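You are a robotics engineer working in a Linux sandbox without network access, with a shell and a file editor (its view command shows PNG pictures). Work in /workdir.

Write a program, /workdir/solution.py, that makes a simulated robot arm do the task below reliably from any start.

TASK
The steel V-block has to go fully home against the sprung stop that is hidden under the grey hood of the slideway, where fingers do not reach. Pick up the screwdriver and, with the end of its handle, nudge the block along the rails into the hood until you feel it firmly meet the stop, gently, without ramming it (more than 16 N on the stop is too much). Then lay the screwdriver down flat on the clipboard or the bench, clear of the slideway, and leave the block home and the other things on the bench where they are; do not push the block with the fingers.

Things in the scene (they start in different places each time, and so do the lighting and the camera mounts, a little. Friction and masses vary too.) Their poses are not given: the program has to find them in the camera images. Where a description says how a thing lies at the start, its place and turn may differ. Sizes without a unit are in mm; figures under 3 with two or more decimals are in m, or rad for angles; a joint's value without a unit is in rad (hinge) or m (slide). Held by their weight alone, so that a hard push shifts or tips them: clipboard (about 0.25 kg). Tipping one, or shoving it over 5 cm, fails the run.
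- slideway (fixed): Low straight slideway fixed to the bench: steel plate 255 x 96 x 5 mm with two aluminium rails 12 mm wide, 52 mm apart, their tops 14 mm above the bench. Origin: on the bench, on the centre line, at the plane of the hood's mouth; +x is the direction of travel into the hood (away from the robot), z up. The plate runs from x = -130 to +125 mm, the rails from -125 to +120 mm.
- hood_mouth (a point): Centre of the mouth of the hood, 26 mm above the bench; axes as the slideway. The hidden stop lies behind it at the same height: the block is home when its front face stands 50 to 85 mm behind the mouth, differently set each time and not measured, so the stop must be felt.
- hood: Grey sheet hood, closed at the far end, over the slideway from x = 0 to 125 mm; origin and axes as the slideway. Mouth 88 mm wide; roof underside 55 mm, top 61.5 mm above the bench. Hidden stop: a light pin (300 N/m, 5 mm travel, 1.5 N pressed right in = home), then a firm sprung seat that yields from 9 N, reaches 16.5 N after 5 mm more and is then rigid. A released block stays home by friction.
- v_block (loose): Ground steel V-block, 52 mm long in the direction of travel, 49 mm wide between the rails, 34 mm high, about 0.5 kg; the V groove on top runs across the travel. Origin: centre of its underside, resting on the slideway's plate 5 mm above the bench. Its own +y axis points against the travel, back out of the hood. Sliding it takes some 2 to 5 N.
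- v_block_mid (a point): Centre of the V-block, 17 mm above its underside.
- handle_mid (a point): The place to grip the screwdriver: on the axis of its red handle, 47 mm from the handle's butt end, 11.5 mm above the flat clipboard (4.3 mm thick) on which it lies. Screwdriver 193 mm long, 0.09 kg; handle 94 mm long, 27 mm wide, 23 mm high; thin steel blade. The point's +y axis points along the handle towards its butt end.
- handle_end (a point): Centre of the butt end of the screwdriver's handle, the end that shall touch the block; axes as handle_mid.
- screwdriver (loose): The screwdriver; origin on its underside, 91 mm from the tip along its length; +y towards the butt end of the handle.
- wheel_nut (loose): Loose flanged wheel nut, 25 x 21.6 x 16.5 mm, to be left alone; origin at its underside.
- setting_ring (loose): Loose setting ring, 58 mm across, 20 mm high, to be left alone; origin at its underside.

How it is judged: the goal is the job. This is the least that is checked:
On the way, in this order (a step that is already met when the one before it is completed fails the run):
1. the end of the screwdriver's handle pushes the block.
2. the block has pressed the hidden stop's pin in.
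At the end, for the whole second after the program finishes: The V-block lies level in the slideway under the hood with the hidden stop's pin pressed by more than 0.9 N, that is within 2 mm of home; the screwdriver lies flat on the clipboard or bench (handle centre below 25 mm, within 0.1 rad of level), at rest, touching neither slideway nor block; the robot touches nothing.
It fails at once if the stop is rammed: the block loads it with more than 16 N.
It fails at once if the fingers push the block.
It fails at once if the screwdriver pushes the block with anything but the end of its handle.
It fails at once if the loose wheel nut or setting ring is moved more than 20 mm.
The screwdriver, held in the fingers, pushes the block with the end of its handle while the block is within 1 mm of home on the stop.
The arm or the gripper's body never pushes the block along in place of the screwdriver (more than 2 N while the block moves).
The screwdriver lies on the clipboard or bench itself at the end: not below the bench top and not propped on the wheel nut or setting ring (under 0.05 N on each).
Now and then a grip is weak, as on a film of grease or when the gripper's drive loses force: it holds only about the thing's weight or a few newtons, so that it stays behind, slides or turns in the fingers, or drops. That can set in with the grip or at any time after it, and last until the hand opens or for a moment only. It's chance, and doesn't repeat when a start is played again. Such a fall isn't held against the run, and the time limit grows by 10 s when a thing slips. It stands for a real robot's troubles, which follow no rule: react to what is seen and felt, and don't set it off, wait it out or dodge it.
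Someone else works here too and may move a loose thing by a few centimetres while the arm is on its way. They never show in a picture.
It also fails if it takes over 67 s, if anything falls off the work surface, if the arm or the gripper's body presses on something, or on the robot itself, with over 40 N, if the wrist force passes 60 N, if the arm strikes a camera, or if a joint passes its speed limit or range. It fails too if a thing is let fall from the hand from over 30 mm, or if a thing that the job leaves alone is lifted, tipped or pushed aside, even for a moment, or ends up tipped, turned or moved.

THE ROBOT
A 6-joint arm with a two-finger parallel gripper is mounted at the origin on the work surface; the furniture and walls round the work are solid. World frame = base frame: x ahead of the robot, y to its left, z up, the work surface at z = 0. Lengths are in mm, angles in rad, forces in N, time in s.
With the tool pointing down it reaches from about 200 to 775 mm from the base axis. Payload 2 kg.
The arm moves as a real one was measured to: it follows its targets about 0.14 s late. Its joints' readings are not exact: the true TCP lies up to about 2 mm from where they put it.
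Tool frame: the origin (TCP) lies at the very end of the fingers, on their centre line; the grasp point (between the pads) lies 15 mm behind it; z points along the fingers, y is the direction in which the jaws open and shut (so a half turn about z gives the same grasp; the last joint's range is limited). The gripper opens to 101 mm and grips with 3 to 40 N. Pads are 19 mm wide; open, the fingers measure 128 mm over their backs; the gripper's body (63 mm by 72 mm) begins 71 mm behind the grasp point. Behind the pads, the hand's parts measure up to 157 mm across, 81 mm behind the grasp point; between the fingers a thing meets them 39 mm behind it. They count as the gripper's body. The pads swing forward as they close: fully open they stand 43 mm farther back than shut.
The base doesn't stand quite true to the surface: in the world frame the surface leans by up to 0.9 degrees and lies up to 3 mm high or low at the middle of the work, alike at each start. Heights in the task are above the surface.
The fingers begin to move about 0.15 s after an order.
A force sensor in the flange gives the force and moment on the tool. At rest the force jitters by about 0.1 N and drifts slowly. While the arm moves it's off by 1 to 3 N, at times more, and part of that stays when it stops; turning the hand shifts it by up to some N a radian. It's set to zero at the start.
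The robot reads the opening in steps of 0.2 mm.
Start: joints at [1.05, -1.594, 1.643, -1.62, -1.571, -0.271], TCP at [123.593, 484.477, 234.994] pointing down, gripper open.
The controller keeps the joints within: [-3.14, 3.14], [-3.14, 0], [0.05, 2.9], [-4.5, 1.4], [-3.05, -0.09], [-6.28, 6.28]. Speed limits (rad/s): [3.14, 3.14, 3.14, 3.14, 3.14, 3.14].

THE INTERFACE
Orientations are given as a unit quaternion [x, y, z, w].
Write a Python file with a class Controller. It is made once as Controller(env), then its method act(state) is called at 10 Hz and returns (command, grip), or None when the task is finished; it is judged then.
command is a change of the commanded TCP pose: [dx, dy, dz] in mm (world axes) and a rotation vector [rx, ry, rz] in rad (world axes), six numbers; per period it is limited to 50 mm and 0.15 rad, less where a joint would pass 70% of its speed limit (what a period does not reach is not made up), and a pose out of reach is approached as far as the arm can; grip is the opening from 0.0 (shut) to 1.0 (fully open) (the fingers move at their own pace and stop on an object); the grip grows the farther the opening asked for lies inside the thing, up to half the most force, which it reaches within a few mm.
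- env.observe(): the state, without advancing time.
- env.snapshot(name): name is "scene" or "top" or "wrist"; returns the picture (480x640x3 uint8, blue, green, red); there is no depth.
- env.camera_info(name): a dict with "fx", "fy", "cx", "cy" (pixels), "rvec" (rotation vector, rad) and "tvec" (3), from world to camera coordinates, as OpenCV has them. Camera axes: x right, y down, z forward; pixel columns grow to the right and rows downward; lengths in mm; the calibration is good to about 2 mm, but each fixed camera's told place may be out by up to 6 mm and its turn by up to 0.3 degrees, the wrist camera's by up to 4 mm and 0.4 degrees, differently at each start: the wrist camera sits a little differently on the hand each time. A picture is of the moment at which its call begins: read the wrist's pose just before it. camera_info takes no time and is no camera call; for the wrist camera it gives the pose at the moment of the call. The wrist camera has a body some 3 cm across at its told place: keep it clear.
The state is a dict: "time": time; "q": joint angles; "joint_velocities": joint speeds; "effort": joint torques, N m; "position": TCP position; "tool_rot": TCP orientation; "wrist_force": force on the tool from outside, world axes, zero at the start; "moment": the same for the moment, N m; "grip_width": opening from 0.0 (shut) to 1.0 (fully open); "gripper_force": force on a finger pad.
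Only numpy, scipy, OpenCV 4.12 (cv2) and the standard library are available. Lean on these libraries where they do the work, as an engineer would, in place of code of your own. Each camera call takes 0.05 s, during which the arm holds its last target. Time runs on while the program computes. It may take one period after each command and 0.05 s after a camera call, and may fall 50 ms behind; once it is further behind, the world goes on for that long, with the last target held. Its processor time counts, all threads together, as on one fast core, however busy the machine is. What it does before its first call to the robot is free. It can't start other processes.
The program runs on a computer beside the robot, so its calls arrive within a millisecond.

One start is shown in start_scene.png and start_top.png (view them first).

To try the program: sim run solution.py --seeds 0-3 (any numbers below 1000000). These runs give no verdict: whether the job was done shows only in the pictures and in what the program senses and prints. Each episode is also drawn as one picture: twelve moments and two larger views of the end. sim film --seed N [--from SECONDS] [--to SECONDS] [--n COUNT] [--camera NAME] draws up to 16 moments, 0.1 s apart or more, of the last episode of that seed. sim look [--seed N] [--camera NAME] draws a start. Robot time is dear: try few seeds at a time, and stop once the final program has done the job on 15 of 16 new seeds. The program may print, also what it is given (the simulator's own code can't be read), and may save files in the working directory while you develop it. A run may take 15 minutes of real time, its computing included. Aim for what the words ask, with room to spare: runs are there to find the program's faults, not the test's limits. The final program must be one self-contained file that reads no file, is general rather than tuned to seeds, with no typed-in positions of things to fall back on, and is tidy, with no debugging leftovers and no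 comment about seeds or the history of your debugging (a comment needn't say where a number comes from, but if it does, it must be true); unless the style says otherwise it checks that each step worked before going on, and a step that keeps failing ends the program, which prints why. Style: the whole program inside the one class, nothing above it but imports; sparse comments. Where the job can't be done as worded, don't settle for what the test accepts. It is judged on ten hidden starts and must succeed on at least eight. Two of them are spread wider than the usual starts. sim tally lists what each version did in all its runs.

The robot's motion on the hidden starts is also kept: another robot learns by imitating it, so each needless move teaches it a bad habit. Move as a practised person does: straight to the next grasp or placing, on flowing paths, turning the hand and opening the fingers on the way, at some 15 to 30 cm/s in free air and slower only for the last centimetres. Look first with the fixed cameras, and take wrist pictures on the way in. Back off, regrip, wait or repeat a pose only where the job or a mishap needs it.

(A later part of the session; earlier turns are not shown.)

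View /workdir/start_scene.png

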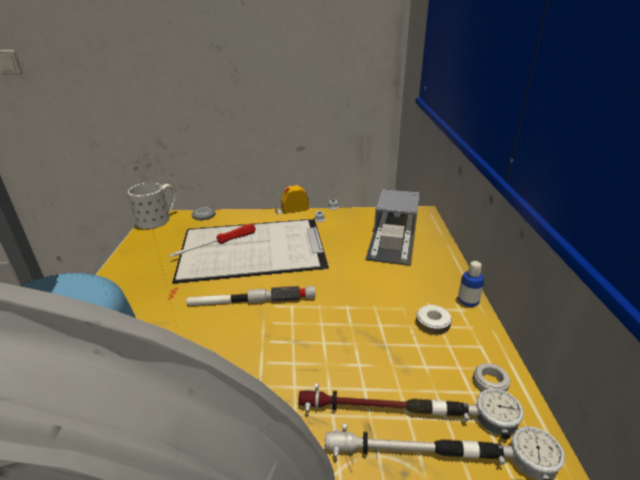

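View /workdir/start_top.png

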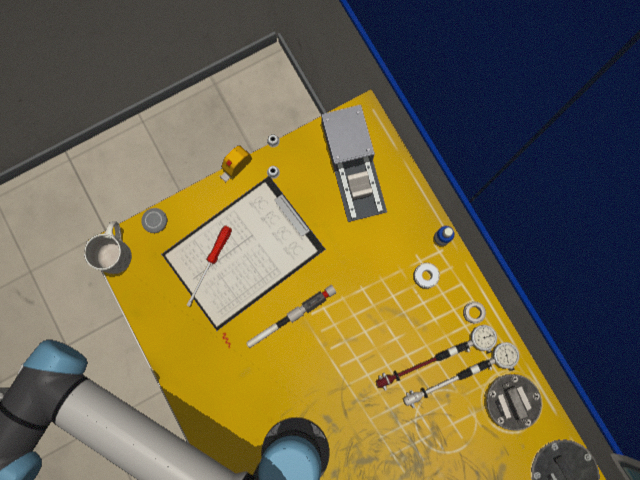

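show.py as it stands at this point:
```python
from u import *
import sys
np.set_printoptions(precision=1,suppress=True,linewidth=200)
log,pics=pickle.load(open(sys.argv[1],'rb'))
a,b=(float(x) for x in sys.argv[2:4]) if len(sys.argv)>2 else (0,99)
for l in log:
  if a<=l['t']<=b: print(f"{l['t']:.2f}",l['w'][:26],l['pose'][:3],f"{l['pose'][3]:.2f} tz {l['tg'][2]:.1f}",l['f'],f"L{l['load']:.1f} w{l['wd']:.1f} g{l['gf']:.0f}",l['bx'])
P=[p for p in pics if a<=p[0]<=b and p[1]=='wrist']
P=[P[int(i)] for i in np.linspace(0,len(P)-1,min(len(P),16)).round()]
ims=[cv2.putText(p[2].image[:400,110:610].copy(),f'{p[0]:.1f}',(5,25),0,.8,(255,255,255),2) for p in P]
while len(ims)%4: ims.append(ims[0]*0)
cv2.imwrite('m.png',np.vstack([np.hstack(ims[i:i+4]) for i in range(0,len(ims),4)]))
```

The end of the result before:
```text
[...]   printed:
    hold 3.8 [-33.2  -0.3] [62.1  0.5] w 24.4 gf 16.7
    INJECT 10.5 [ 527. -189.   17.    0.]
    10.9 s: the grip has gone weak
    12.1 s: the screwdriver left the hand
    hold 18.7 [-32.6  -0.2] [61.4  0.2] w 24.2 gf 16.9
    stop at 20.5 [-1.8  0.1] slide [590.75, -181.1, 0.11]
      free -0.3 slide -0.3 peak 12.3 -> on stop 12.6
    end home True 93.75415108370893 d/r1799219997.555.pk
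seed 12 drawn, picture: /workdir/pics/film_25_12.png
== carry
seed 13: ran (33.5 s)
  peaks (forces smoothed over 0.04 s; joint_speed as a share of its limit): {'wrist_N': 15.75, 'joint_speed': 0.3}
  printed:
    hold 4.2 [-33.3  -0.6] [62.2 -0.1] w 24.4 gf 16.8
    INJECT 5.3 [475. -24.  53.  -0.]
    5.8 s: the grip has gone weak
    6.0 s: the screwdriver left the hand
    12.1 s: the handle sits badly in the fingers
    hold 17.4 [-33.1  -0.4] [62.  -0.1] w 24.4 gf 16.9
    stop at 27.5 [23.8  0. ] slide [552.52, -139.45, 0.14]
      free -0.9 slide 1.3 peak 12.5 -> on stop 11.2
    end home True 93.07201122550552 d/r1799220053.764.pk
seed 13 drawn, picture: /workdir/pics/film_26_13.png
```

```bash
cd /workdir; python3 show.py d/r1799219997.555.pk 10.4 22 > o.txt; awk 'NR%2==1' o.txt | cut -c1-130; cp m.png m1.png;  python3 show.py d/r1799220053.764.pk 5.5 18 > o.txt; awk 'NR%3==1' o.txt | cut -c1-130
```

View /workdir/m1.png

View /workdir/m.png

```text
10.46 push_home/push_home/push_u [ 527.1 -188.8   16.7] 0.11 tz 17.0 [-6.   1.   0.2] L5.9 w24.4 g18 [-2. -0.]
10.71 push_home/push_home/push_u [ 529.5 -188.6   17. ] 0.11 tz 17.0 [-1.2  0.9  0.6] L1.1 w28.4 g0 [ 0.5 -0. ]
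10.91 recover/lay_down/back_out [ 531.  -188.4   17. ] 0.11 tz 17.0 [-1.2  0.6  0. ] L1.1 w28.4 g0 [ 1.9 -0. ]
11.11 recover/lay_down/back_out [ 531.2 -188.4   17. ] 0.11 tz 17.0 [-0.5  1.1 -0.2] L0.3 w28.4 g0 [ 2.1 -0.1]
11.31 recover/lay_down/run_withi [ 522.8 -189.3   17. ] 0.11 tz 21.4 [-0.3  1.6 -0.1] L0.1 w28.4 g0 [-6.3 -0. ]
11.51 recover/lay_down/run_withi [ 509.1 -189.8   20.9] 0.11 tz 37.9 [-0.   0.7 -0.3] L-0.0 w28.4 g0 [-20.    1.1]
11.71 recover/lay_down/run_withi [ 502.4 -175.3   35. ] 0.11 tz 49.5 [-0.5  0.5  0. ] L0.4 w28.4 g0 [-25.   16.1]
11.91 recover/lay_down/run_withi [ 500.1 -135.4   47.4] 0.11 tz 50.0 [-0.2  2.1 -0. ] L-0.0 w28.4 g0 [-22.8  56.1]
12.11 recover/brake [497.6 -85.3  49.9] 0.11 tz 50.0 [-0.4  0.8  0.4] L0.3 w10.6 g0 None
12.31 recover/let_go [495.2 -43.3  50. ] 0.11 tz 50.0 [0.3 2.  0.3] L-0.5 w-0.0 g0 None
12.51 recover/let_go [494.3 -30.6  50. ] 0.11 tz 50.0 [-0.   1.3  0.3] L-0.1 w5.1 g0 None
12.71 recover/let_go [494.2 -29.6  50. ] 0.11 tz 50.0 [-0.7  1.4  0.1] L0.5 w30.5 g0 None
12.91 recover/let_go/run [494.2 -29.5  50. ] 0.11 tz 50.6 [-0.4  1.5 -0.1] L0.3 w48.5 g0 None
13.16 recover/let_go/run [494.2 -29.5  50.8] 0.11 tz 62.5 [-0.6  1.3 -0.5] L0.4 w48.5 g0 None
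13.36 recover/let_go/run [494.2 -29.5  60.3] 0.11 tz 74.4 [ 0.6  1.7 -0.9] L-0.8 w48.5 g0 None
13.56 pick_up/run_within [494.4 -29.6  73.5] 0.11 tz 75.0 [0.6 1.3 0.1] L-0.8 w48.5 g0 None
13.81 pick_up/run_within [494.5 -30.8  74.9] 0.11 tz 75.0 [-0.1  2.2  0.3] L-0.1 w48.5 g0 None
14.01 pick_up/run_within [497.9 -48.1  75. ] 0.11 tz 75.0 [0.2 2.8 0.4] L-0.5 w48.5 g0 None
14.21 pick_up/run_within [505.9 -88.8  75.1] 0.09 tz 75.0 [ 1.8  2.1 -0.2] L-2.0 w48.5 g0 None
14.46 pick_up/run_within [ 515.7 -141.    75. ] 0.08 tz 75.0 [-0.   2.6 -0.4] L-0.3 w48.5 g0 None
14.66 pick_up [ 522.5 -172.9   75. ] 0.06 tz 74.5 [-0.2  1.8 -0.6] L-0.0 w48.5 g0 None
14.86 pick_up [ 525.2 -185.    74.3] 0.06 tz 63.1 [-0.6  1.7  1. ] L0.4 w48.5 g0 None
15.06 pick_up [ 525.5 -186.1   64.9] 0.06 tz 42.6 [-0.2  0.8  0.4] L0.1 w48.5 g0 None
15.31 pick_up/feel_down [ 525.4 -186.1   44. ] 0.06 tz 31.2 [0.6 1.3 0.3] L-0.7 w48.5 g0 None
15.51 pick_up/feel_down [ 525.5 -186.3   33.1] 0.06 tz 29.4 [-0.5  2.1  0.1] L0.3 w48.5 g0 None
15.71 pick_up/feel_down [ 525.6 -186.4   29.8] 0.06 tz 28.1 [-0.5  1.3  0.8] L0.4 w48.5 g0 None
15.91 pick_up/feel_down [ 525.7 -186.4   28.3] 0.06 tz 26.8 [-0.9  1.5 -0.2] L0.8 w48.5 g0 None
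16.11 pick_up/feel_down [ 525.7 -186.4   27. ] 0.06 tz 25.5 [-0.6  1.4  0.9] L0.4 w48.5 g0 None
16.31 pick_up/feel_down [ 525.7 -186.4   25.7] 0.06 tz 24.2 [0.2 1.  0.9] L-0.3 w48.5 g0 None
16.51 pick_up/feel_down [ 525.7 -186.4   24.4] 0.06 tz 22.9 [-0.3  1.6  0.9] L0.1 w48.5 g0 None
16.71 pick_up/feel_down [ 525.7 -186.4   23.1] 0.06 tz 21.6 [-0.2  0.9  1. ] L0.1 w48.5 g0 None
16.91 pick_up/feel_down [ 525.7 -186.4   21.8] 0.06 tz 20.3 [-0.2  1.5  0.8] L0.0 w48.5 g0 None
17.11 pick_up/feel_down [ 525.7 -186.4   20.5] 0.06 tz 19.0 [-0.3  1.1  0.3] L0.1 w48.5 g0 None
17.31 pick_up/feel_down [ 525.7 -186.4   19.2] 0.06 tz 17.7 [-0.5  1.2 -0.1] L0.4 w48.5 g0 None
17.51 pick_up/feel_down [ 525.7 -186.4   17.9] 0.06 tz 16.4 [-0.4  1.2  0.4] L0.3 w48.5 g0 None
17.71 pick_up/feel_down [ 525.7 -186.4   16.6] 0.06 tz 15.1 [-0.2  0.7  0.8] L0.1 w48.5 g0 None
17.91 pick_up/feel_down [ 525.7 -186.4   15.3] 0.06 tz 13.8 [-0.5  1.2  0.5] L0.4 w48.5 g0 None
18.11 pick_up/feel_down [ 525.7 -186.4   14. ] 0.06 tz 12.7 [-0.8  1.1  0.5] L0.7 w48.5 g0 None
18.31 pick_up/close_fingers [ 525.7 -186.3   12.9] 0.06 tz 12.7 [-0.7  2.   0.5] L0.4 w48.5 g0 None
18.51 pick_up/close_fingers [ 525.7 -186.4   12.7] 0.06 tz 12.7 [-0.4  1.6  0.3] L0.2 w30.7 g0 None
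18.76 bring_to_block/run [ 525.7 -186.5   13. ] 0.06 tz 14.1 [-2.   2.1  5.4] L1.8 w24.2 g17 [-3.9 -1. ]
18.96 bring_to_block/run [ 525.1 -186.6   13.9] 0.07 tz 19.4 [ 0.1  1.6 -0.4] L-0.3 w24.1 g18 [-4.4 -0.7]
19.16 bring_to_block/run [ 523.5 -187.8   18.4] 0.09 tz 23.0 [-0.3  2.1 -0.9] L0.1 w24.1 g18 [-6.1 -0.3]
19.36 push_home/push_home/push_u [ 522.2 -188.9   22.3] 0.11 tz 23.2 [ 0.   1.9 -0.3] L-0.2 w24.1 g18 [-7.6 -0.1]
19.56 push_home/push_home/push_u [ 522.5 -189.    23.1] 0.11 tz 23.2 [-0.6  1.5 -1.2] L0.4 w24.1 g18 [-7.3  0. ]
19.76 push_home/push_home/push_u [ 524.3 -188.8   23.1] 0.11 tz 23.2 [ 0.2  1.1 -1.1] L-0.3 w24.1 g18 [-5.4  0.1]
20.01 push_home/push_home/push_u [ 525.6 -188.6   23.1] 0.11 tz 23.2 [-0.6  1.7 -1.2] L0.4 w24.1 g18 [-4.2  0. ]
20.21 push_home/push_home/push_u [ 527.  -188.5   22.9] 0.11 tz 23.2 [-5.2  0.8  0.1] L5.1 w24.1 g18 [-2.8  0. ]
20.46 push_home/push_home [ 527.9 -188.3   22.8] 0.11 tz 23.2 [-8.8  0.5  0.7] L8.7 w24.1 g18 [-1.8  0.1]
20.66 push_home/push_home [ 528.1 -188.3   22.5] 0.11 tz 23.2 [-12.5   1.    0.7] L12.3 w24.1 g18 [-1.6  0. ]
20.86 push_home/push_home [ 527.7 -188.4   22.8] 0.11 tz 23.2 [-4.5  1.2 -0.3] L4.3 w24.1 g18 [-2.  0.]
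21.06 lay_down/run_within [ 525.3 -188.7   23.1] 0.11 tz 23.6 [-0.   1.5 -0.8] L-0.1 w24.1 g18 [-4.5  0. ]
21.26 lay_down/run_within [ 521.4 -189.    23.8] 0.11 tz 33.2 [ 0.1  1.5 -0.8] L-0.3 w24.1 g18 [-8.4  0.1]
21.46 lay_down/run_within [ 513.7 -184.4   31.4] 0.11 tz 46.3 [ 0.5  0.5 -0.7] L-0.6 w24.1 g18 [-15.5   5.6]
21.66 lay_down/run_within [ 503.7 -157.3   43.8] 0.11 tz 50.0 [-1.4 -0.6  0.2] L1.4 w24.1 g18 [-22.4  33.6]
21.86 lay_down/run_within [ 499.5 -110.3   49.4] 0.11 tz 50.0 [ 0.9 -0.1 -0.1] L-0.9 w24.1 g18 [-21.3  80.8]
5.55 bring_to_block/run_within [445.3 -69.4  53. ] 0.04 tz 52.9 [3.1 2.6 0.7] L-3.5 w27.4 g0 [-33.6  77.7]
5.85 recover/brake [ 407.2 -124.8   52.9] 0.10 tz 52.9 [2.5 3.2 0.6] L-3.0 w22.3 g0 [-79.   32.1]
6.15 recover/let_go [ 391.6 -145.7   52.9] 0.13 tz 52.9 [2.4 2.7 0.3] L-2.7 w5.1 g0 None
6.45 recover/let_go [ 391.  -146.4   52.9] 0.13 tz 52.9 [2.6 2.8 1. ] L-3.0 w43.2 g0 None
6.80 recover/let_go/run [ 391.  -146.4   53.6] 0.13 tz 63.9 [ 2.3  2.4 -0.3] L-2.7 w48.5 g0 None
7.10 recover/let_go/run [ 391.1 -146.4   68.2] 0.13 tz 75.0 [ 2.5  2.  -1. ] L-2.7 w48.5 g0 None
7.45 pick_up/run_within [ 392.3 -145.    74.9] 0.12 tz 75.0 [1.5 1.5 0.4] L-1.7 w48.5 g0 None
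7.80 pick_up/run_within [ 423.2 -108.7   75.1] 0.01 tz 75.0 [2.  2.3 1.2] L-2.3 w48.5 g0 None
8.10 pick_up [442.9 -84.7  74.5] -0.06 tz 65.4 [1.8 1.5 1.1] L-2.0 w48.5 g0 None
8.40 pick_up/feel_down [444.1 -83.4  54.8] -0.06 tz 38.0 [3.1 2.7 0.5] L-3.5 w48.5 g0 None
8.75 pick_up/feel_down [443.  -83.4  32.3] -0.05 tz 19.9 [2.  1.3 1.4] L-2.2 w48.5 g0 None
9.05 pick_up/feel_down [442.2 -83.4  19.6] -0.05 tz 17.6 [3.3 2.6 0.3] L-3.6 w48.5 g0 None
9.35 pick_up/feel_down [442.3 -83.4  17.1] -0.05 tz 15.6 [2.5 1.7 0.4] L-2.7 w48.5 g0 None
9.65 pick_up/feel_down [442.3 -83.5  15.2] -0.05 tz 13.7 [3.  2.1 0.7] L-3.3 w48.5 g0 None
9.95 pick_up/feel_down [442.3 -83.5  13.2] -0.05 tz 11.7 [2.9 2.3 1. ] L-3.2 w48.5 g0 None
10.25 pick_up/feel_down [442.3 -83.4  11.3] -0.05 tz 9.8 [2.7 2.4 0.9] L-3.1 w48.5 g0 None
10.55 pick_up/feel_down [442.3 -83.5   9.3] -0.05 tz 7.8 [2.3 2.  1. ] L-2.5 w48.5 g0 None
10.85 pick_up/feel_down [442.3 -83.4   7.4] -0.05 tz 5.9 [3.2 2.5 0.4] L-3.5 w48.5 g0 None
11.15 pick_up/run [442.4 -83.5   6.1] -0.05 tz 6.3 [-3.1  6.4 15.3] L2.2 w48.5 g7 None
11.45 pick_up/run [442.3 -83.4   7.2] -0.05 tz 10.5 [2.5 2.4 0.1] L-2.8 w48.5 g0 None
11.75 pick_up/close_fingers [442.3 -83.5  11.1] -0.05 tz 11.7 [ 2.4  1.9 -0.3] L-2.7 w48.5 g0 None
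12.05 recover/lay_down/run_withi [442.3 -83.5  11.8] -0.05 tz 12.3 [1.9 1.6 2.5] L-2.1 w24.2 g18 [-39.3  58.4]
12.40 recover/lay_down/run_withi [442.1 -83.3  16.1] -0.05 tz 36.1 [ 2.5  2.4 -1. ] L-2.8 w24.2 g18 [-39.5  58.6]
12.70 recover/lay_down/run_withi [443.6 -78.3  41.2] -0.05 tz 50.0 [ 2.6  1.4 -0.9] L-2.8 w24.2 g18 [-37.3  63.4]
13.00 recover/lay_down/run_withi [454.3 -30.7  49.7] -0.05 tz 50.0 [ 3.5  1.4 -0.8] L-3.7 w24.2 g18 [-19.8 108.9]
13.30 recover/lay_down/run_withi [469.9  40.3  50. ] -0.05 tz 50.0 [ 2.6  2.1 -0.4] L-2.9 w24.2 g18 [  5.9 177. ]
13.60 recover/lay_down/feel_down [484.4 107.2  50. ] -0.05 tz 48.2 [ 2.1  1.7 -2. ] L-2.3 w24.2 g18 [ 29.9 241.1]
13.90 recover/lay_down/feel_down [489.6 131.9  45.4] -0.05 tz 34.4 [ 2.7  2.  -0.3] L-3.0 w24.2 g18 [ 38.5 264.8]
14.20 recover/lay_down/feel_down [489.7 132.9  30.9] -0.05 tz 20.6 [ 2.7  2.5 -1.1] L-3.0 w24.2 g18 [ 38.8 265.7]
14.50 recover/lay_down/feel_down [489.7 132.9  19.8] -0.05 tz 17.5 [ 3.   2.6 -0.9] L-3.4 w24.2 g18 [ 38.7 265.8]
14.80 recover/lay_down/feel_down [489.7 132.9  17. ] -0.05 tz 15.5 [ 2.8  1.4 -0.6] L-3.0 w24.2 g18 [ 38.8 265.8]
15.10 recover/lay_down/feel_down [489.7 132.9  15.1] -0.05 tz 13.6 [1.5 2.1 1.5] L-1.8 w24.2 g18 [ 38.8 265.8]
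15.40 recover/lay_down/feel_down [489.8 132.9  13.3] -0.05 tz 11.6 [1.4 2.6 2.6] L-1.8 w24.2 g18 [ 38.9 265.8]
15.70 recover/lay_down/feel_down [489.8 132.9  11.3] -0.05 tz 9.7 [1.  2.1 3.1] L-1.3 w24.2 g18 [ 38.9 265.8]
16.00 recover/lay_down/let_go [489.9 132.9  10. ] -0.05 tz 10.1 [-4.3  1.8 14. ] L4.0 w24.2 g19 None
16.30 recover/lay_down/let_go [489.8 132.9  10.1] -0.05 tz 10.1 [2.4 2.2 0.6] L-2.7 w42.0 g0 None
16.70 pick_up/run [489.9 132.9   9.9] -0.05 tz 7.9 [3.1 2.2 0.5] L-3.4 w48.5 g0 None
17.00 pick_up/close_fingers [490.3 132.7   7.2] -0.05 tz 5.8 [2.9 1.8 0.7] L-3.1 w48.5 g0 None
17.30 pick_up/close_fingers [490.5 132.6   5.8] -0.05 tz 5.8 [2.5 2.5 0.1] L-2.8 w30.7 g0 None
17.65 bring_to_block [490.3 132.6   6.8] -0.05 tz 22.4 [ 2.3  2.3 -0.7] L-2.6 w24.4 g18 [ 39.  265.4]
17.95 bring_to_block/run_within [489.7 130.3  36.9] -0.05 tz 51.7 [ 2.   1.7 -0.6] L-2.2 w24.4 g18 [ 38.1 263.3]
```

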